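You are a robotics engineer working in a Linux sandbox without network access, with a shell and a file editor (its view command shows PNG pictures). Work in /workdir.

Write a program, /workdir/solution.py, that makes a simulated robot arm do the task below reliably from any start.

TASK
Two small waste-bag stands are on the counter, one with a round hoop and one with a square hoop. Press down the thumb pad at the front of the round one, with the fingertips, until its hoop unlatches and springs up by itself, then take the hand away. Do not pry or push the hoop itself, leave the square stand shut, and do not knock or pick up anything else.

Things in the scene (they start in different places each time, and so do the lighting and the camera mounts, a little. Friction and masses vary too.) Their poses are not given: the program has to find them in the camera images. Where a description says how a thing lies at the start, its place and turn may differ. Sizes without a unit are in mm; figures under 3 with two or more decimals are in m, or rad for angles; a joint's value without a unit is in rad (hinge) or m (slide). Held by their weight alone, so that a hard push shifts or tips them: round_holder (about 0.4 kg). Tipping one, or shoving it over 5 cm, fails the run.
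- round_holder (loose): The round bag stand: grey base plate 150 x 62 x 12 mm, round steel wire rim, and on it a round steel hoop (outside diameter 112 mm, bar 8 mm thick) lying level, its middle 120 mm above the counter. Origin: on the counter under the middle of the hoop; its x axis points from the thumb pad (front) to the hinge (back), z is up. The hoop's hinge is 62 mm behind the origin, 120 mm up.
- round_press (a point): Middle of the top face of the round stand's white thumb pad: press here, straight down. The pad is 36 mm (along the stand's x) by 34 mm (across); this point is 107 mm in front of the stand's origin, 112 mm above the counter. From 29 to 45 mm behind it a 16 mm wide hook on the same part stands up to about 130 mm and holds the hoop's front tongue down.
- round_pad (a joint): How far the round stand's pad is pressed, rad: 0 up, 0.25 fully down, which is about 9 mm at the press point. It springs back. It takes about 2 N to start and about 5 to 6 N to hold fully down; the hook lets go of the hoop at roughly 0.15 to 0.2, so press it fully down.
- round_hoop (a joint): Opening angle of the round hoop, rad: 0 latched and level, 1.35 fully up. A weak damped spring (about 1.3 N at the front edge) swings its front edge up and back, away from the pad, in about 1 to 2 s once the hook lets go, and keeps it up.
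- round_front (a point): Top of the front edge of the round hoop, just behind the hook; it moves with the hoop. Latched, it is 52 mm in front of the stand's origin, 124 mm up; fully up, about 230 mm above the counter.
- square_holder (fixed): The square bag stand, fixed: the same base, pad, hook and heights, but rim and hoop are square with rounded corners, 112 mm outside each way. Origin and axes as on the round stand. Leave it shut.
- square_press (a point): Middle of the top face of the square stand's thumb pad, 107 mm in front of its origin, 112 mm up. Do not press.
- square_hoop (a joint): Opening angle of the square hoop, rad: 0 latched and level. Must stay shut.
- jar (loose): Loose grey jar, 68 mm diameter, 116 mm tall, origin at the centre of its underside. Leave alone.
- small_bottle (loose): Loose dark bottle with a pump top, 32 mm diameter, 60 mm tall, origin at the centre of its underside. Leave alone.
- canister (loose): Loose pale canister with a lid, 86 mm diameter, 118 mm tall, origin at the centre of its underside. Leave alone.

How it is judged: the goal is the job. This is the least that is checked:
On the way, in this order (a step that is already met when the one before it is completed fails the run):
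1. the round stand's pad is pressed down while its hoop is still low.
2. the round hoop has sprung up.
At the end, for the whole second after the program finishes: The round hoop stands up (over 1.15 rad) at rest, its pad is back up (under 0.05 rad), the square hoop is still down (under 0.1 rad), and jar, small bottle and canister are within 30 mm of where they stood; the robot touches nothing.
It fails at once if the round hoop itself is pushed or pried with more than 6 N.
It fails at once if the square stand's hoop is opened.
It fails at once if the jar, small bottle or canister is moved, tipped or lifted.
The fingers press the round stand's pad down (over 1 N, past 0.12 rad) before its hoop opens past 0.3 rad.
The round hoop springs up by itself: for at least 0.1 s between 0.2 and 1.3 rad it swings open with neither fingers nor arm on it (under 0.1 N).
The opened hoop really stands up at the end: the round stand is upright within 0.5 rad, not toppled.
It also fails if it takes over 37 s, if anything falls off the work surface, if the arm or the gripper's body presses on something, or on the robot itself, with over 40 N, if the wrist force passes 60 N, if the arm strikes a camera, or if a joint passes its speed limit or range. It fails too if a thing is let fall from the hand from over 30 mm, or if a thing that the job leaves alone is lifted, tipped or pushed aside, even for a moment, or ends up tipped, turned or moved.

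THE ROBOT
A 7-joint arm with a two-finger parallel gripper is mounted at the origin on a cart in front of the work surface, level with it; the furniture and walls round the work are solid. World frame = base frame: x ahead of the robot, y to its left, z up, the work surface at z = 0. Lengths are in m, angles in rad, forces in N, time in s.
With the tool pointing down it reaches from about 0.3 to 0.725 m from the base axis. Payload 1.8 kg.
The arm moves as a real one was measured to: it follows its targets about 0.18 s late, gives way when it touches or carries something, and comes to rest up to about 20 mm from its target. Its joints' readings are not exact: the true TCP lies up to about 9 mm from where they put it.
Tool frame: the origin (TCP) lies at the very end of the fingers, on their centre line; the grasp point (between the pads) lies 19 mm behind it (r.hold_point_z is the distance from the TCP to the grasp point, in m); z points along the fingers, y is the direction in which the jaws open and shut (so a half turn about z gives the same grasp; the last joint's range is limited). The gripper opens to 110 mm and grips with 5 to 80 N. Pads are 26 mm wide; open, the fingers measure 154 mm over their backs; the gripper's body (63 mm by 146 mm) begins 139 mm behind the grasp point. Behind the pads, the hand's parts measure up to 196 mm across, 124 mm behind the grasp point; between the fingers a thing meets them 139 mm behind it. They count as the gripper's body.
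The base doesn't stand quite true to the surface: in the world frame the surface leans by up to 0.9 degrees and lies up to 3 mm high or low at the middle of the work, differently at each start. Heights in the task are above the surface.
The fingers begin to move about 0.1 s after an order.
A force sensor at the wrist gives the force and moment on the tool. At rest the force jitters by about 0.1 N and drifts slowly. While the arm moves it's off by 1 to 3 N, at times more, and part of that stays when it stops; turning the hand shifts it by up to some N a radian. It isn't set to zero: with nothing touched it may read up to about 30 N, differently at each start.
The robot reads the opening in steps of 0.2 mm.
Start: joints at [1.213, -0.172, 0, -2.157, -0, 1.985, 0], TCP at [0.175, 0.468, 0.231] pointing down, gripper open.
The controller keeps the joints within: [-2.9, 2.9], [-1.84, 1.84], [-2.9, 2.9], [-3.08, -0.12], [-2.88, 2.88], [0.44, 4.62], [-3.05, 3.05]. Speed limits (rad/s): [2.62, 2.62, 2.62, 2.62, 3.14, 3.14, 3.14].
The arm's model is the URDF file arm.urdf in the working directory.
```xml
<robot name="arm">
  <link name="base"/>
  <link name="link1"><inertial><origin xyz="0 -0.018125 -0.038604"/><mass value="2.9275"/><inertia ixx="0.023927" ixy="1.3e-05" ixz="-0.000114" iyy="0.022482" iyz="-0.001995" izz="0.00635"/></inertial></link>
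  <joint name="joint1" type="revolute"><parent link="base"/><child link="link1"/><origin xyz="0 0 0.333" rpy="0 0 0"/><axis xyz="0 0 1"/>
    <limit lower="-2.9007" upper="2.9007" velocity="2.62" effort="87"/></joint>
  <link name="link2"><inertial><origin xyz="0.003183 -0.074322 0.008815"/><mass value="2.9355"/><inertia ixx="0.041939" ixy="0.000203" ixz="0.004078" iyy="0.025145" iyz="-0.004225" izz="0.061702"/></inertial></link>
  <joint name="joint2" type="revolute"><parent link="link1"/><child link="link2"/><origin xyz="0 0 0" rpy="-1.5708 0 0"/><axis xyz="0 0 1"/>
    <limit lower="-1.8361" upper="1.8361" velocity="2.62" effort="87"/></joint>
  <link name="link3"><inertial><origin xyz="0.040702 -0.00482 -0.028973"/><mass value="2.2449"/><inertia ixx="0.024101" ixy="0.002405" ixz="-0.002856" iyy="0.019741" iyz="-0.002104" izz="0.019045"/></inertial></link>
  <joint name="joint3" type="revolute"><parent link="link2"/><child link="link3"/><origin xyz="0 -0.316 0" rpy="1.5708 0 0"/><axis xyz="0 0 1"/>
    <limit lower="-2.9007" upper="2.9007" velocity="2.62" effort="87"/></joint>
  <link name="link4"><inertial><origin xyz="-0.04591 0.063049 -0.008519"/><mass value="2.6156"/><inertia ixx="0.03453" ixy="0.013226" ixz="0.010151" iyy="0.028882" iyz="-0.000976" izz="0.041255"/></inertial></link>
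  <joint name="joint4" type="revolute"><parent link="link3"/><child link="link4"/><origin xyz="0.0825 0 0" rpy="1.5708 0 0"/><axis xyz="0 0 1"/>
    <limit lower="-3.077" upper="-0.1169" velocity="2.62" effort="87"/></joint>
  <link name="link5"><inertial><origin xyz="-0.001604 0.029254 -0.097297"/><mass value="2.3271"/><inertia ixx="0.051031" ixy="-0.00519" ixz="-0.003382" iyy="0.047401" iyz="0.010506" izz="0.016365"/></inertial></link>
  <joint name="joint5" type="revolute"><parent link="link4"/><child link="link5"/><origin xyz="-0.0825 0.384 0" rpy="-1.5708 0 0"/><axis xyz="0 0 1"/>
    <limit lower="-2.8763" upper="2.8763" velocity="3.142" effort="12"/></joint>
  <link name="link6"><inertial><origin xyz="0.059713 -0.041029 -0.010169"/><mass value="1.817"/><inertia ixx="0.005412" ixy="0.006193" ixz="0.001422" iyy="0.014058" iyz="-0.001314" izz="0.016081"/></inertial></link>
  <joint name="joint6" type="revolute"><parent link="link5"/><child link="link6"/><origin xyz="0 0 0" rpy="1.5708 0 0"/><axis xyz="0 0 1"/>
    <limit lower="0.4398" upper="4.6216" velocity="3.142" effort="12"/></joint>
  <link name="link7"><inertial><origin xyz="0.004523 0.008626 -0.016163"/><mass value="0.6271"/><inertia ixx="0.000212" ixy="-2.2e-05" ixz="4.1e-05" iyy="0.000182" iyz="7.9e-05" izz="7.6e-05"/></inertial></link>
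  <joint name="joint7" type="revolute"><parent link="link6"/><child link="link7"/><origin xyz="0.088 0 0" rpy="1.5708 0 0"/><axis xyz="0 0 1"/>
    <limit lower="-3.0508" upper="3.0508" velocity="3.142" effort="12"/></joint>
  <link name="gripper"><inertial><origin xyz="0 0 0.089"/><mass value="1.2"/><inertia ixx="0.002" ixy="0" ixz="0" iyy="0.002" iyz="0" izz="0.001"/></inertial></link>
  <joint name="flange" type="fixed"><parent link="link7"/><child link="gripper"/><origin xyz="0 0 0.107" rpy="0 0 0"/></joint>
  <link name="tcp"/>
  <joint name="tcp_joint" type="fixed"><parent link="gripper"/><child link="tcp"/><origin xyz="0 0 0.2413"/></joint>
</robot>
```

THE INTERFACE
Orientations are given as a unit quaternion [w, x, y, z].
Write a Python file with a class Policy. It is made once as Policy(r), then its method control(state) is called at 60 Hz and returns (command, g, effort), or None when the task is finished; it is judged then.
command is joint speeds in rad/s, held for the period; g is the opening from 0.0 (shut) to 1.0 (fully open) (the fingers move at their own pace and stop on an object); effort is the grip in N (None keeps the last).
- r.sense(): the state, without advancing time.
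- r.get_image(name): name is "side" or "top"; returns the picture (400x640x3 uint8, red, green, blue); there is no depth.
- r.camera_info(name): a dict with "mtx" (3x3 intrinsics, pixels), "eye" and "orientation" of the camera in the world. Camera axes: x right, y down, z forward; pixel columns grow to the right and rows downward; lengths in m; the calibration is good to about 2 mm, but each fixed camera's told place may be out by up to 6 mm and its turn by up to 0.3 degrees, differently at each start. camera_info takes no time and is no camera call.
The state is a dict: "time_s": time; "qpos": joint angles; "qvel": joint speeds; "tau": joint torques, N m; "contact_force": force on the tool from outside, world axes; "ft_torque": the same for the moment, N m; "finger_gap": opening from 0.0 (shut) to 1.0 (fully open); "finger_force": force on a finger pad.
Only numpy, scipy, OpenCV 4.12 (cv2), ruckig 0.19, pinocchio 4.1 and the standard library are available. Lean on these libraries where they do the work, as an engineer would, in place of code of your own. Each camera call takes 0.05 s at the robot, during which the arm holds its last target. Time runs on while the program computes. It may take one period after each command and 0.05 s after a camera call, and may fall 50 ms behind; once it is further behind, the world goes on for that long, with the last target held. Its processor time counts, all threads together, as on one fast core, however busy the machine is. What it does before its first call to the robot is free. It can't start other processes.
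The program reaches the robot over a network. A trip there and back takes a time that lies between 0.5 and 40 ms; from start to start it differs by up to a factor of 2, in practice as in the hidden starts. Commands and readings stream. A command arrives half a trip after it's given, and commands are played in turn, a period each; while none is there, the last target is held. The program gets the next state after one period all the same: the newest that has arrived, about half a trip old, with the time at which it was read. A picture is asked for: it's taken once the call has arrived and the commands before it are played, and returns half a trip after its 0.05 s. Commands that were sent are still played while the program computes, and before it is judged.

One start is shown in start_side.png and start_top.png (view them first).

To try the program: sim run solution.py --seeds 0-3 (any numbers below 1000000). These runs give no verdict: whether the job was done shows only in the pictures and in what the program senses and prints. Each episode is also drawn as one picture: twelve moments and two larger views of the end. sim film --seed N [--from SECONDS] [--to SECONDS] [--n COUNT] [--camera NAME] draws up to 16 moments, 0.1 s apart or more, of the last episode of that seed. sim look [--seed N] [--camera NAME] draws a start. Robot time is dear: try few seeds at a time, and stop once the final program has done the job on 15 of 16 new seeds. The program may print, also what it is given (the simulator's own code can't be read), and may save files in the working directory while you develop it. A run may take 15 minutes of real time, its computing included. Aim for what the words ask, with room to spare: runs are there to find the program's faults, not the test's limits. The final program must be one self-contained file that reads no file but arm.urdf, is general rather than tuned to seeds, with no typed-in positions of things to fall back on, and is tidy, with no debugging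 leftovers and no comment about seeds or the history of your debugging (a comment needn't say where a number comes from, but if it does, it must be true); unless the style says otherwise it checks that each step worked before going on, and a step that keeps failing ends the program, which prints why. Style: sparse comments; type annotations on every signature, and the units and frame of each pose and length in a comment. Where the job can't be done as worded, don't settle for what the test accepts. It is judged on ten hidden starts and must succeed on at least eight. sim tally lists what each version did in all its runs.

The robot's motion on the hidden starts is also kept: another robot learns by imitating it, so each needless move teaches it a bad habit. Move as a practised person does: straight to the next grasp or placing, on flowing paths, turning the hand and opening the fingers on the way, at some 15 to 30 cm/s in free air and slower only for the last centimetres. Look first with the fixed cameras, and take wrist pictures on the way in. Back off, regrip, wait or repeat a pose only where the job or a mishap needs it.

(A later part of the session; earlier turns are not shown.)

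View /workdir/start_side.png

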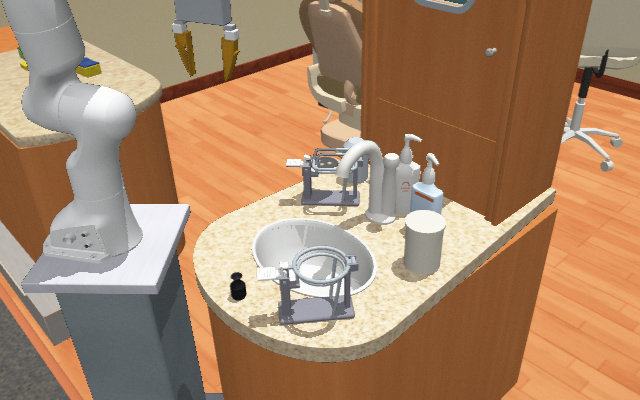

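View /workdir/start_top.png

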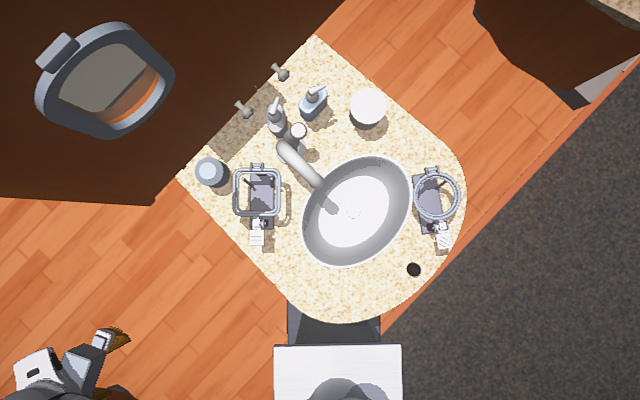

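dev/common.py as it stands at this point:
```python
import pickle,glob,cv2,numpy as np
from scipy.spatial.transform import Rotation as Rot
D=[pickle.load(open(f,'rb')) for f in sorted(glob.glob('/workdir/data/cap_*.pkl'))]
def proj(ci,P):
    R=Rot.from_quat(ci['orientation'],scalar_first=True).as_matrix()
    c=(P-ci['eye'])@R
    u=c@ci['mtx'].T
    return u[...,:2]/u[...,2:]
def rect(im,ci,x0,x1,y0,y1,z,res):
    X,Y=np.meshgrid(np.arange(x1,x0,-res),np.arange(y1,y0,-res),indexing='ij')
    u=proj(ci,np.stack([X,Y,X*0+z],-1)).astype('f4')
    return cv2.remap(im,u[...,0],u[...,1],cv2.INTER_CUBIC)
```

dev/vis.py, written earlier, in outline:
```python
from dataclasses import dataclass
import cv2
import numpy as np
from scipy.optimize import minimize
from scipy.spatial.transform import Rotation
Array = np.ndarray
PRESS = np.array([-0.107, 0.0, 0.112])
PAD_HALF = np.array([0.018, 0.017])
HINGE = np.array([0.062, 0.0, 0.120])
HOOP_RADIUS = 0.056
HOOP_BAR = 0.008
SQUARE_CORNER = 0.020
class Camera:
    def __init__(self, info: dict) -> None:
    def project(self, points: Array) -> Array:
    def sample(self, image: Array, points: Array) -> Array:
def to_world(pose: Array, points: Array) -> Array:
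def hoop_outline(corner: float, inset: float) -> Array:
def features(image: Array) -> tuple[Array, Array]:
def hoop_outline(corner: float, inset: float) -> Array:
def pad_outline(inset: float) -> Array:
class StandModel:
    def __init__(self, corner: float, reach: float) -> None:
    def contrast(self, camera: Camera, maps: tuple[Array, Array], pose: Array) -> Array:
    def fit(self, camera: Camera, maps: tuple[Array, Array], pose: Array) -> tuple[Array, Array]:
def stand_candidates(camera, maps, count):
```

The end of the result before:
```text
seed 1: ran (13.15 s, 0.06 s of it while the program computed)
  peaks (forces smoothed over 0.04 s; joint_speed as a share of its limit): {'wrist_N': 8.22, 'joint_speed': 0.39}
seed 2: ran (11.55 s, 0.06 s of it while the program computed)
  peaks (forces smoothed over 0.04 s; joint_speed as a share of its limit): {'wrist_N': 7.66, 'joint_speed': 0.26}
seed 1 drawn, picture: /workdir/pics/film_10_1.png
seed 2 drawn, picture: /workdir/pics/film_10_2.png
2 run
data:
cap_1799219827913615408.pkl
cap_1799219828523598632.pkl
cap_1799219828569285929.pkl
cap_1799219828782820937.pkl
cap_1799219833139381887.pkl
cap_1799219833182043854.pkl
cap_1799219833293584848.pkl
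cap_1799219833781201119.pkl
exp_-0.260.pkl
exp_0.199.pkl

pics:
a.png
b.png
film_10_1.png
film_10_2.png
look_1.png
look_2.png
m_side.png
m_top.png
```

```bash
cd /workdir; cat > dev/t2.py <<'E'
from common import *
from vis import *
np.set_printoptions(suppress=True,linewidth=200)
rows=[]
for f in sorted(glob.glob('data/exp_*.pkl')):
  L,pics,pose=pickle.load(open(f,'rb'))
  P=to_world(pose,PRESS); print(f,P)
  for l in L[::8]: print('%.2f'%l[0],((l[15:18]-P)*1e3).round(1),((l[18:21]-l[15:18])*1e3).round(1),(l[21:24]-L[0,21:24]).round(1),((l[8:15]-l[1:8])*1e3).round(0))
  for n in('top','side'):
    row=[]
    for tag,st,im in pics:
      c=Camera(im[n][1]); u0=c.project(to_world(pose,np.array([-.06,0,.15]))).astype(int)-60
      row.append(cv2.resize(im[n][0][u0[1]:u0[1]+120,u0[0]:u0[0]+120,::-1],None,fx=4,fy=4,interpolation=cv2.INTER_CUBIC))
    rows.append(np.hstack(row))
cv2.imwrite('pics/a.png',np.vstack(rows))
E
python3 dev/t2.py
```

View /workdir/pics/a.png

View /workdir/pics/film_10_1.png

```text
data/exp_-0.260.pkl [ 0.42529649 -0.25574351  0.112     ]
0.00 [-250.3  723.8  117.7] [ 0.  -0.1  0. ] [0. 0. 0.] [-0. -0. -0. -0. -0.  0.  0.]
0.33 [-250.3  723.8  117.7] [ 1.4 -4.1  0. ] [-0.  0. -0.] [ -3. -11.  -2. -12.  -1.   2.   1.]
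0.46 [-250.3  723.6  117.6] [  4.9 -14.1   0.2] [-0.4  0.2  0.2] [-11. -39.  -6. -42.  -5.   7.   5.]
0.59 [-248.9  720.9  115.8] [  9.1 -27.4   1.9] [-0.2  1.1  0. ] [-24. -81. -10. -82. -10.  13.   9.]
0.72 [-244.9  711.7  113.6] [ 12.5 -39.8   4.3] [-0.6  0.9 -2.2] [ -36. -124.  -12. -119.  -18.   20.   13.]
0.86 [-238.4  695.2  113. ] [ 15.4 -50.4   4.9] [-1.1  1.1 -1.3] [ -49. -160.  -14. -148.  -27.   23.   14.]
0.99 [-229.3  672.1  114. ] [ 17.3 -59.4   4. ] [0.  0.4 0.5] [ -65. -187.  -17. -168.  -34.   23.   11.]
1.12 [-218.1  643.4  115.5] [ 18.9 -67.4   2.7] [-1.3  0.6 -0.5] [ -85. -207.  -21. -177.  -39.   16.   -0.]
1.26 [-205.1  610.1  116.6] [ 20.  -74.8   1.7] [-0.3  1.8 -0.4] [-109. -222.  -26. -176.  -44.    3.  -22.]
1.39 [-190.1  572.8  117.1] [ 20.3 -81.8   1. ] [ 1.1  1.8 -0.5] [-138. -227.  -34. -165.  -49.  -14.  -55.]
1.52 [-173.3  531.9  117.2] [ 19.7 -87.8   0.5] [-0.3  0.7  0.7] [-169. -219.  -43. -143.  -54.  -30.  -86.]
1.66 [-156.4  485.8  117.1] [ 19.6 -90.2  -0.1] [-1.5  3.1 -1.1] [-198. -191.  -51. -115.  -56.  -29. -114.]
1.79 [-139.7  436.6  117. ] [ 19.8 -90.2  -1.3] [-2.6  1.9  1.1] [-223. -140.  -56.  -83.  -53.  -13. -138.]
1.93 [-123.1  386.4  116.6] [ 20.2 -88.7  -2.8] [ 1.2 -0.1  0.8] [-237.  -71.  -56.  -47.  -42.   15. -154.]
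2.06 [-110.   335.2  115.4] [ 23.4 -84.7  -4.3] [-2.2  0.5  0.2] [-238.    6.  -49.  -13.  -21.   58. -160.]
2.19 [-98.6 286.  114.3] [ 27.5 -80.3  -6.6] [ 1.6  2.4 -1.5] [-229.   79.  -34.   16.    8.  100. -157.]
2.33 [-85.  240.5 112.8] [ 28.1 -76.1  -9.6] [ 0.1 -0.1  1.5] [-213.  144.  -12.   47.   44.  116. -149.]
2.46 [-72.7 195.3 107.9] [ 28.7 -67.9 -10. ] [-1.  -0.8 -0.2] [-196.  187.   14.   76.   92.  113. -141.]
2.59 [-61.4 156.3 102.7] [ 28.6 -61.3 -11. ] [-0.9  1.5  0. ] [-181.  201.   41.   91.  120.  103. -125.]
2.73 [-49.8 121.5  97.3] [ 26.4 -53.6 -12.7] [-0.5 -2.4  1.3] [-172.  191.   71.   88.  129.   91. -101.]
2.86 [-39.2  90.5  91. ] [ 23.3 -44.5 -14.1] [ 0.  -0.  -0.8] [-159.  166.   88.   76.  124.   81.  -75.]
2.99 [-29.9  65.   83.4] [ 19.9 -35.8 -14.5] [-2.5 -0.7 -0.5] [-142.  136.   91.   59.  112.   73.  -52.]
3.12 [-22.4  44.7  74.6] [ 16.5 -27.8 -13.9] [-1.  -1.2  0.8] [-122.  106.   87.   41.   98.   68.  -33.]
3.26 [-16.6  29.2  65.4] [ 13.6 -20.5 -12.6] [-0.5  0.4 -1.1] [-102.   80.   80.   25.   84.   64.  -19.]
3.39 [-12.5  18.1  56.4] [ 11.2 -14.3 -10.9] [-1.  -1.  -0.3] [-83.  58.  70.  11.  72.  60.  -9.]
3.52 [-9.8 10.9 48.2] [ 9.3 -9.6 -9. ] [-3.2  0.4 -1. ] [-65.  41.  61.   2.  61.  56.   1.]
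3.66 [-7.3  6.1 41.7] [ 7.2 -5.9 -7.5] [-1.8  0.  -1.2] [-51.  27.  52.  -7.  50.  52.   9.]
3.79 [-5.1  3.1 36.9] [ 5.1 -3.1 -5.8] [-0.9  0.3 -0.3] [-40.  14.  44. -13.  40.  46.  14.]
3.92 [-3.7  1.7 32.9] [ 3.7 -1.7 -2.9] [-2.2  0.1 -1.1] [-32.   5.  36. -13.  32.  35.   9.]
4.06 [-3.5  1.6 30.1] [ 3.5 -1.6 -0.1] [-1.4  0.5 -0.4] [-24.  -0.  27.  -9.  25.  25.   5.]
4.19 [-3.6  1.8 29.2] [ 3.6 -1.8  0.8] [-1.7  0.2 -0.4] [-19.  -1.  22.  -7.  22.  23.   3.]
4.33 [-3.5  1.7 29.2] [ 3.5 -1.7  0.8] [-1.6  0.3 -0.4] [-19.  -1.  21.  -7.  22.  22.   2.]
4.46 [-3.5  1.6 29.2] [ 3.5 -1.6  0.8] [-1.8  0.2 -0.3] [-18.  -1.  21.  -7.  22.  22.   2.]
4.59 [-3.5  1.5 29.2] [ 3.5 -1.5  0.8] [-1.7  0.3 -0.5] [-18.  -1.  21.  -7.  22.  22.   2.]
4.72 [-3.5  1.6 29.2] [ 3.5 -1.6  0.8] [-1.7  0.3 -0.4] [-18.  -1.  21.  -7.  22.  22.   2.]
5.01 [-3.5  1.5 29.2] [ 4.2 -1.9  0.8] [-1.8  0.3 -0.4] [-21.   1.  25.  -5.  23.  22.   1.]
5.14 [-3.4  1.6 29.3] [ 5.1 -2.3  0.7] [-1.6  0.2 -0.2] [-23.   4.  27.  -2.  24.  22.   0.]
5.28 [-3.2  1.6 29.4] [ 5.8 -2.8  0.6] [-1.6  0.3 -0.3] [-23.   7.  26.   1.  24.  21.   0.]
5.41 [-2.9  1.6 29.4] [ 6.4 -3.2  0.6] [-1.8  0.2 -0.3] [-21.  10.  25.   4.  23.  20.   0.]
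5.54 [-2.6  1.6 29.2] [ 6.1 -3.2  0.8] [-1.4  0.3  0.1] [-20.   9.  22.   4.  23.  19.   0.]
5.67 [-2.4  1.6 28.9] [ 6.  -3.1  1.1] [-1.8  0.3 -0.1] [-19.   8.  21.   4.  22.  18.   0.]
5.81 [-2.5  1.6 28.7] [ 6.  -3.1  0.3] [-1.9  0.1 -0.1] [-19.  10.  21.   3.  23.  20.  -1.]
5.94 [-2.4  1.5 28.6] [ 5.9 -3.1 -1.6] [-2.   0.2 -0. ] [-19.  13.  22.   1.  25.  26.  -3.]
6.08 [-2.   1.3 28. ] [ 5.5 -2.9 -3. ] [-1.6 -0.1  0.5] [-19.  15.  22.  -1.  26.  29.  -6.]
6.21 [-1.4  1.2 26.4] [ 5.  -2.7 -3.4] [-2.   0.4  0.1] [-18.  14.  21.  -3.  27.  30.  -8.]
6.34 [-1.   0.9 24.5] [ 4.5 -2.5 -3.5] [-2.4  0.3 -0.5] [-18.  12.  21.  -5.  27.  31. -10.]
6.47 [-0.6  0.7 22.5] [ 4.1 -2.2 -3.5] [-1.4  0.1 -0.5] [-18.  11.  20.  -7.  28.  32. -12.]
6.61 [-0.2  0.4 20.7] [ 3.7 -2.  -3.7] [-1.6  0.3 -0.5] [-17.  10.  20.  -9.  28.  33. -15.]
6.74 [ 0.   0.3 18.8] [ 3.5 -1.8 -3.8] [-1.5 -0.3  0.3] [-17.   9.  19. -10.  29.  33. -17.]
6.88 [ 0.1  0.2 16.8] [ 3.5 -1.7 -3.8] [-1.1  0.3 -0.1] [-16.   9.  19. -10.  30.  33. -19.]
7.01 [-0.   0.2 14.8] [ 3.5 -1.7 -3.8] [-1.6  0.2 -0.2] [-15.   9.  18. -10.  30.  33. -22.]
7.14 [-0.   0.1 12.8] [ 3.6 -1.7 -3.8] [-1.7  0.5  0.1] [-15.   9.  18. -10.  31.  33. -24.]
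7.28 [-0.1  0.1 10.8] [ 3.6 -1.6 -3.8] [-1.6 -0.5 -0.4] [-14.  10.  17.  -9.  32.  33. -27.]
7.41 [-0.1 -0.   8.9] [ 3.6 -1.6 -3.9] [-1.8 -0.4  0.1] [-14.  10.  17.  -9.  32.  33. -29.]
7.54 [ 0.  -0.2  7. ] [ 3.5 -1.4 -4. ] [-2.3  0.3  1.1] [-13.  10.  16.  -9.  33.  33. -32.]
7.67 [ 0.1 -0.1  6.1] [ 3.4 -1.4 -5.1] [-2.3 -0.1  1.4] [-12.  12.  16. -10.  33.  36. -33.]
7.81 [-0.1 -0.1  5. ] [ 3.7 -1.5 -6. ] [-2.6  0.6  2.3] [-11.  15.  16. -10.  34.  38. -34.]
7.94 [-0.5 -0.1  3.4] [ 4.  -1.5 -6.4] [-2.5  0.2  2.5] [-11.  17.  16.  -9.  35.  39. -34.]
8.07 [-0.8 -0.1  1.7] [ 4.3 -1.5 -6.7] [-3.4  0.8  2.6] [-10.  19.  16.  -8.  35.  40. -34.]
8.21 [-1.1 -0.1 -0.1] [ 4.6 -1.5 -6.9] [-3.1  1.2  2.3] [ -9.  20.  16.  -8.  35.  41. -34.]
8.34 [-1.3 -0.1 -1.8] [ 4.9 -1.5 -7.2] [-3.4  0.4  2.9] [ -9.  21.  16.  -7.  35.  43. -34.]
8.47 [-1.6 -0.  -3.4] [ 5.1 -1.5 -7.6] [-3.6  1.   2.8] [ -8.  23.  16.  -7.  36.  44. -34.]
8.61 [-1.7  0.  -4.9] [ 5.3 -1.6 -8.1] [-4.1  1.4  3.5] [ -7.  25.  15.  -7.  36.  45. -34.]
8.74 [-1.7 -0.1 -5.9] [ 5.2 -1.5 -9.1] [-5.   1.3  6.1] [ -6.  27.  15.  -7.  36.  47. -34.]
8.88 [-1.1 -0.4 -5.9] [  4.6  -1.2 -10.8] [-5.   1.4  6.6] [ -6.  31.  15.  -7.  36.  49. -33.]
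9.01 [-0.6 -0.7 -6. ] [  4.1  -0.9 -10.7] [-5.3  1.6  6.9] [ -6.  30.  15.  -6.  32.  45. -30.]
9.14 [-0.4 -0.8 -6. ] [  3.9  -0.7 -10.7] [-5.   1.6  7.1] [ -6.  30.  15.  -5.  31.  43. -29.]
9.28 [-0.4 -0.8 -6. ] [  3.9  -0.7 -10.7] [-5.1  1.6  7. ] [ -6.  30.  15.  -5.  31.  43. -29.]
9.41 [-0.4 -0.8 -6. ] [  3.9  -0.7 -10.7] [-5.1  1.6  7.2] [ -6.  30.  15.  -5.  31.  43. -29.]
9.54 [-0.3 -0.8 -6. ] [ 3.9 -0.7 -9.4] [-5.   1.6  7.1] [ -7.  27.  15.  -4.  29.  39. -27.]
9.82 [-0.4 -0.9 -6. ] [ 3.9 -0.7  1.3] [-5.1  1.6  7.1] [-12.   3.  17.   3.  12.   8. -11.]
9.96 [-0.2 -0.9 -5.7] [ 3.7 -0.7 11.6] [-4.6  1.   4.2] [-17. -19.  18.  12.  -2. -23.   2.]
10.09 [ 1.2 -1.5 -3.3] [ 2.3 -0.  19.9] [-3.2  0.9  2.4] [-21. -38.  18.  20. -15. -54.  15.]
10.22 [ 3.9 -2.   3.2] [-0.4  0.4 24.1] [-2.8  0.   1.8] [-24. -48.  18.  25. -27. -75.  26.]
10.36 [ 6.2 -1.9 12.6] [-2.6  0.4 25.3] [-0.8 -0.3  0.1] [-26. -52.  18.  26. -35. -82.  36.]
10.49 [ 7.9 -1.7 22.9] [-4.4  0.1 25.7] [-0.5 -0.3 -0.6] [-26. -53.  18.  26. -36. -85.  38.]
10.62 [ 8.7 -1.5 33.6] [-5.1 -0.1 25.6] [-0.2 -0.4 -1.7] [-26. -51.  17.  28. -34. -85.  37.]
10.76 [ 8.9 -1.3 44.6] [-5.4 -0.2 18.7] [-2.1  0.7 -1.2] [-24. -38.  17.  20. -28. -65.  30.]
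10.89 [ 9.2 -1.4 54.7] [-5.7 -0.1  8.5] [-1.5  0.3  0. ] [-21. -21.  17.   9. -21. -39.  23.]
11.03 [ 9.3 -1.5 59.1] [-5.7 -0.1  4.1] [-1.9  0.1  0.1] [-21. -12.  17.   7. -19. -31.  21.]
11.16 [ 9.  -1.2 59.3] [-5.5 -0.3  4. ] [-1.3  0.2 -0.7] [-20. -11.  17.   7. -19. -30.  20.]
11.29 [ 8.9 -1.1 59.2] [-5.4 -0.4  4.1] [-1.4  0.1 -0.5] [-20. -11.  17.   7. -19. -29.  20.]
11.43 [ 8.9 -1.1 59.2] [-5.4 -0.5  4.1] [-1.4  0.2 -0.5] [-20. -11.  17.   7. -19. -29.  20.]
11.56 [ 8.9 -1.1 59.2] [-5.4 -0.5  4.1] [-1.4  0.1 -0.5] [-20. -11.  17.   7. -19. -29.  20.]
11.69 [ 8.9 -1.1 59.2] [-5.4 -0.5  4.1] [-1.5  0.1 -0.5] [-20. -11.  17.   7. -19. -29.  20.]
data/exp_0.199.pkl [0.43903859 0.2296818  0.112     ]
0.00 [-264.1  238.3  117.8] [ 0. -0.  0.] [0. 0. 0.] [-0. -0. -0. -0. -0.  0.  0.]
0.33 [-264.   238.3  117.7] [ 3.9 -3.5  0. ] [ 0.  -0.1 -0.1] [ -5.  -9.  -3. -10.  -3.   4.  12.]
0.47 [-263.7  238.2  117.7] [ 13.2 -12.    0.1] [-0.   0.4 -0.2] [-20. -29.  -8. -32. -11.  13.  38.]
0.60 [-260.   235.4  116.4] [ 24.4 -22.8   1.5] [-1.3  0.9  0.1] [-39. -58. -12. -62. -24.  26.  65.]
0.73 [-249.6  227.   114.5] [ 33.9 -32.3   3.6] [-0.5 -0.1 -0.2] [-58. -86. -14. -89. -37.  41.  87.]
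0.87 [-231.4  213.   113.9] [ 39.8 -40.    4.3] [ 0.6 -0.3  0.1] [ -76. -102.  -14. -104.  -44.   50.  103.]
1.00 [-208.4  193.8  114.5] [ 43.9 -45.3   3.3] [-0.1  1.1  1.5] [ -93. -103.  -12. -107.  -48.   57.  115.]
1.13 [-182.1  170.4  115.3] [ 46.6 -48.    1.1] [-0.2 -1.4  1.9] [-108.  -91.   -9. -101.  -51.   65.  125.]
1.27 [-153.8  144.2  115.3] [ 47.3 -48.1  -1.7] [-2.7 -1.6  0.5] [-118.  -72.   -4.  -89.  -51.   74.  134.]
1.40 [-124.7  116.9  113.8] [ 45.7 -45.6  -5.2] [ 1.4 -2.6 -2.3] [-122.  -47.    4.  -76.  -50.   83.  146.]
1.53 [-96.3  90.1 110.4] [ 41.7 -40.8  -9.1] [ 0.7  0.5 -2.6] [-118.  -23.   12.  -65.  -50.   92.  162.]
1.67 [-70.3  65.3 104.7] [ 35.7 -34.1 -13.1] [-1.1  0.5 -1.1] [-109.   -2.   23.  -56.  -50.   98.  179.]
1.80 [-48.4  42.9  97.5] [ 29.  -25.4 -17.8] [-0.4 -0.4 -0.4] [-99.  19.  37. -47. -52. 101. 196.]
1.93 [-31.1  24.1  88.7] [ 21.9 -15.8 -22.1] [-2.5 -1.1  0. ] [-86.  38.  50. -39. -56. 100. 209.]
2.07 [-18.5  11.2  77.2] [ 15.1  -8.1 -23.7] [ 0.9 -1.6 -1. ] [-67.  46.  52. -33. -59.  93. 210.]
2.20 [-10.6   3.7  63.6] [  9.8  -3.  -21.6] [-0.6  0.7 -0.9] [-48.  43.  45. -28. -60.  80. 194.]
2.33 [-6.6  0.1 49.8] [  6.5  -0.  -16.2] [ 0.1  0.1 -0.8] [-32.  33.  35. -21. -54.  63. 158.]
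2.47 [-5.1 -1.1 38.2] [ 5.1  1.1 -8.1] [-0.9 -0.8 -1. ] [-19.  17.  22. -14. -41.  43. 103.]
2.60 [-5.  -1.2 30.4] [ 5.   1.2 -0.4] [-0.5 -0.1 -0.2] [-17.   2.  17.  -8. -24.  27.  47.]
2.73 [-4.9 -1.3 27.6] [4.9 1.3 2.4] [-0.  -0.2 -0.4] [-17.  -5.  17.  -7. -19.  22.  26.]
2.87 [-4.7 -1.1 27.6] [4.7 1.1 2.4] [-0.6 -0.4  0.4] [-17.  -5.  17.  -7. -19.  21.  21.]
3.00 [-4.7 -1.1 27.6] [4.7 1.1 2.4] [-0.4 -0.4  0.2] [-17.  -5.  17.  -7. -19.  21.  20.]
3.13 [-4.6 -1.  27.6] [4.6 1.  2.4] [-0.5 -0.4  0.1] [-17.  -5.  17.  -7. -19.  21.  19.]
3.27 [-4.6 -1.  27.6] [4.6 1.  2.4] [-0.5 -0.4  0.1] [-17.  -5.  17.  -7. -19.  21.  19.]
3.55 [-4.6 -1.1 27.6] [5.4 1.2 2.4] [-0.4 -0.5  0.2] [-13.  -3.  13.  -5. -20.  20.  20.]
3.68 [-4.6 -1.  27.6] [6.6 1.5 2.4] [-0.5 -0.7  0.3] [ -9.   1.   7.  -1. -22.  20.  20.]
3.82 [-4.3 -1.  27.8] [7.6 1.7 2.2] [-0.6 -0.3  0.4] [ -7.   5.   4.   2. -22.  20.  19.]
3.95 [-4.1 -1.  27.9] [8.6 2.  2.1] [-0.4 -0.3  0.4] [ -5.   8.   2.   6. -21.  19.  18.]
4.08 [-3.9 -0.8 28. ] [8.5 1.9 2. ] [-0.3 -0.6  0.2] [ -5.   9.   1.   7. -21.  18.  18.]
4.22 [-3.7 -0.7 28.1] [8.4 1.8 1.9] [-0.4 -0.4  0.3] [ -5.   9.   1.   7. -20.  18.  18.]
4.35 [-3.7 -0.7 28.1] [8.3 1.8 1.2] [-0.5 -0.4  0.4] [ -5.  10.   1.   6. -21.  20.  19.]
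4.48 [-3.6 -0.7 28.1] [ 8.3  1.7 -0.8] [-0.6 -0.4  0.6] [ -5.  13.   0.   4. -23.  25.  21.]
4.62 [-3.3 -0.5 27.5] [ 7.9  1.5 -2.2] [-0.4 -0.6  0.9] [ -5.  15.  -0.   2. -24.  28.  22.]
4.75 [-2.9 -0.2 26. ] [ 7.5  1.2 -2.7] [-0.2 -0.4  0.4] [ -5.  14.  -1.  -0. -24.  30.  22.]
4.88 [-2.6  0.2 24. ] [ 7.2  0.8 -2.8] [-0.  -0.7  0.5] [ -5.  13.  -1.  -2. -24.  31.  22.]
5.02 [-2.2  0.6 22.1] [ 6.9  0.4 -2.8] [-0.7 -0.3 -0.3] [ -6.  11.  -1.  -4. -25.  31.  21.]
5.15 [-1.9  0.9 20.3] [ 6.5  0.1 -3. ] [-0.8 -0.7 -0.1] [ -6.  10.  -1.  -6. -25.  32.  21.]
5.28 [-1.5  1.3 18.5] [ 6.2 -0.3 -3.3] [-0.6 -0.4  0.2] [ -7.   9.  -2.  -8. -25.  34.  21.]
5.42 [-1.1  1.6 16.8] [ 5.8 -0.6 -3.6] [-1.2  0.1  0.3] [ -7.   8.  -2. -10. -25.  35.  21.]
5.55 [-0.8  1.7 15. ] [ 5.5 -0.7 -3.7] [-1.1 -0.2  0.2] [ -7.   7.  -2. -11. -25.  35.  21.]
5.68 [-0.7  1.7 12.9] [ 5.4 -0.7 -3.7] [-0.3 -0.5 -0. ] [ -7.   7.  -2. -11. -25.  35.  21.]
5.82 [-0.7  1.6 10.9] [ 5.4 -0.6 -3.6] [-0.6 -0.4  0.1] [ -7.   7.  -2. -11. -25.  35.  22.]
5.95 [-0.7  1.6  8.9] [ 5.3 -0.6 -3.7] [-0.9 -0.3  0. ] [ -7.   7.  -2. -11. -26.  35.  22.]
6.08 [-0.5  1.7  7.4] [ 5.1 -0.7 -4.2] [-1.6 -0.3  1.6] [ -7.   8.  -2. -11. -26.  36.  22.]
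6.22 [-0.6  1.7  6.6] [ 5.3 -0.7 -5.4] [-1.5 -0.3  1.9] [ -8.  11.  -2. -12. -27.  39.  23.]
6.35 [-0.9  1.8  5.4] [ 5.5 -0.8 -6.2] [-1.7  0.2  2.1] [ -8.  14.  -2. -11. -28.  40.  23.]
6.48 [-1.2  2.   3.8] [ 5.8 -0.9 -6.6] [-2.2  0.1  2.6] [ -9.  15.  -2. -10. -29.  41.  23.]
6.62 [-1.5  2.1  2.1] [ 6.1 -1.1 -6.8] [-2.9 -0.6  2.4] [-10.  17.  -2. -10. -30.  41.  23.]
6.75 [-1.8  2.2  0.4] [ 6.4 -1.2 -7.2] [-2.2  0.2  2.9] [-11.  18.  -2.  -9. -30.  42.  24.]
6.88 [-1.9  2.3 -1.1] [ 6.6 -1.3 -7.6] [-2.6 -0.1  4. ] [-11.  20.  -2.  -9. -31.  43.  24.]
7.02 [-1.9  2.6 -2.5] [ 6.5 -1.5 -8.3] [-2.7 -0.1  4.1] [-12.  21.  -2.  -9. -31.  44.  24.]
7.15 [-1.6  2.9 -3.6] [ 6.3 -1.8 -9.1] [-2.9 -0.1  5. ] [-13.  23.  -2.  -9. -31.  45.  23.]
7.28 [-1.2  3.1 -4.2] [  5.9  -2.1 -10. ] [-4.2 -0.4  6.8] [-13.  24.  -2.  -9. -30.  45.  22.]
7.42 [-0.7  3.5 -4.3] [  5.4  -2.5 -10. ] [-4.2 -0.3  7.1] [-13.  24.  -2.  -9. -27.  42.  20.]
7.55 [-0.5  3.6 -4.2] [  5.2  -2.6 -10. ] [-4.  -0.2  6.7] [-13.  24.  -2.  -9. -26.  41.  18.]
7.68 [-0.5  3.6 -4.2] [  5.2  -2.6 -10. ] [-4.2 -0.3  6.7] [-13.  24.  -2.  -8. -26.  41.  18.]
7.82 [-0.5  3.6 -4.2] [  5.1  -2.6 -10. ] [-4.1 -0.1  6.7] [-13.  24.  -2.  -8. -26.  41.  18.]
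8.11 [-0.5  3.6 -4.2] [ 5.1 -2.6 -7.4] [-4.1 -0.1  6.6] [-12.  18.  -2.  -7. -22.  34.  14.]
8.24 [-0.5  3.6 -4.2] [ 5.1 -2.6  3.3] [-4.1 -0.1  6.6] [-7. -4. -3.  1. -6.  5. -2.]
8.38 [-0.3  3.8 -3.8] [ 4.9 -2.7 13.5] [-3.7 -0.2  4.1] [ -4. -24.  -3.  10.   9. -24. -17.]
8.51 [ 1.5  4.9 -0.4] [ 3.2 -3.9 20.8] [-2.6 -0.7  2.3] [  0. -39.  -4.  18.  22. -52. -30.]
8.64 [4.1 5.  6.8] [ 0.5 -3.9 24.3] [-0.6 -1.   0.9] [  3. -47.  -4.  23.  33. -70. -43.]
8.78 [ 6.7  3.7 16.1] [-2.1 -2.7 25.6] [-0.7 -1.  -0.6] [  6. -50.  -4.  24.  42. -76. -50.]
8.91 [ 8.5  2.5 26.2] [-3.8 -1.5 26.2] [-1.1 -0.3  0. ] [  9. -51.  -4.  26.  43. -78. -50.]
9.04 [ 9.8  1.3 37.1] [-5.1 -0.2 26. ] [-0.9 -0.5  0.1] [ 11. -49.  -4.  27.  42. -79. -48.]
9.18 [10.8  0.  48.1] [-6.1  1.  17.6] [-0.2 -0.4 -0.9] [ 12. -35.  -4.  18.  35. -58. -37.]
9.31 [11.7 -0.6 57.8] [-7.   1.6  8. ] [-0.2 -0.5  0.8] [ 11. -20.  -4.   8.  28. -36. -28.]
9.44 [11.7 -0.7 61.3] [-7.1  1.7  4.5] [-0.5 -0.4  0.5] [ 11. -13.  -4.   6.  26. -30. -26.]
9.57 [11.4 -0.8 61.2] [-6.7  1.8  4.5] [-0.7 -0.7 -0.2] [ 10. -13.  -4.   6.  26. -29. -26.]
9.71 [11.3 -0.8 61.2] [-6.7  1.8  4.6] [-0.7 -0.5  0. ] [ 10. -13.  -4.   6.  26. -28. -26.]
9.84 [11.3 -0.8 61.2] [-6.6  1.8  4.6] [-0.8 -0.5  0.2] [ 10. -13.  -4.   6.  26. -28. -26.]
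9.97 [11.3 -0.8 61.2] [-6.6  1.8  4.6] [-0.7 -0.5  0.1] [ 10. -13.  -4.   6.  26. -28. -26.]
```

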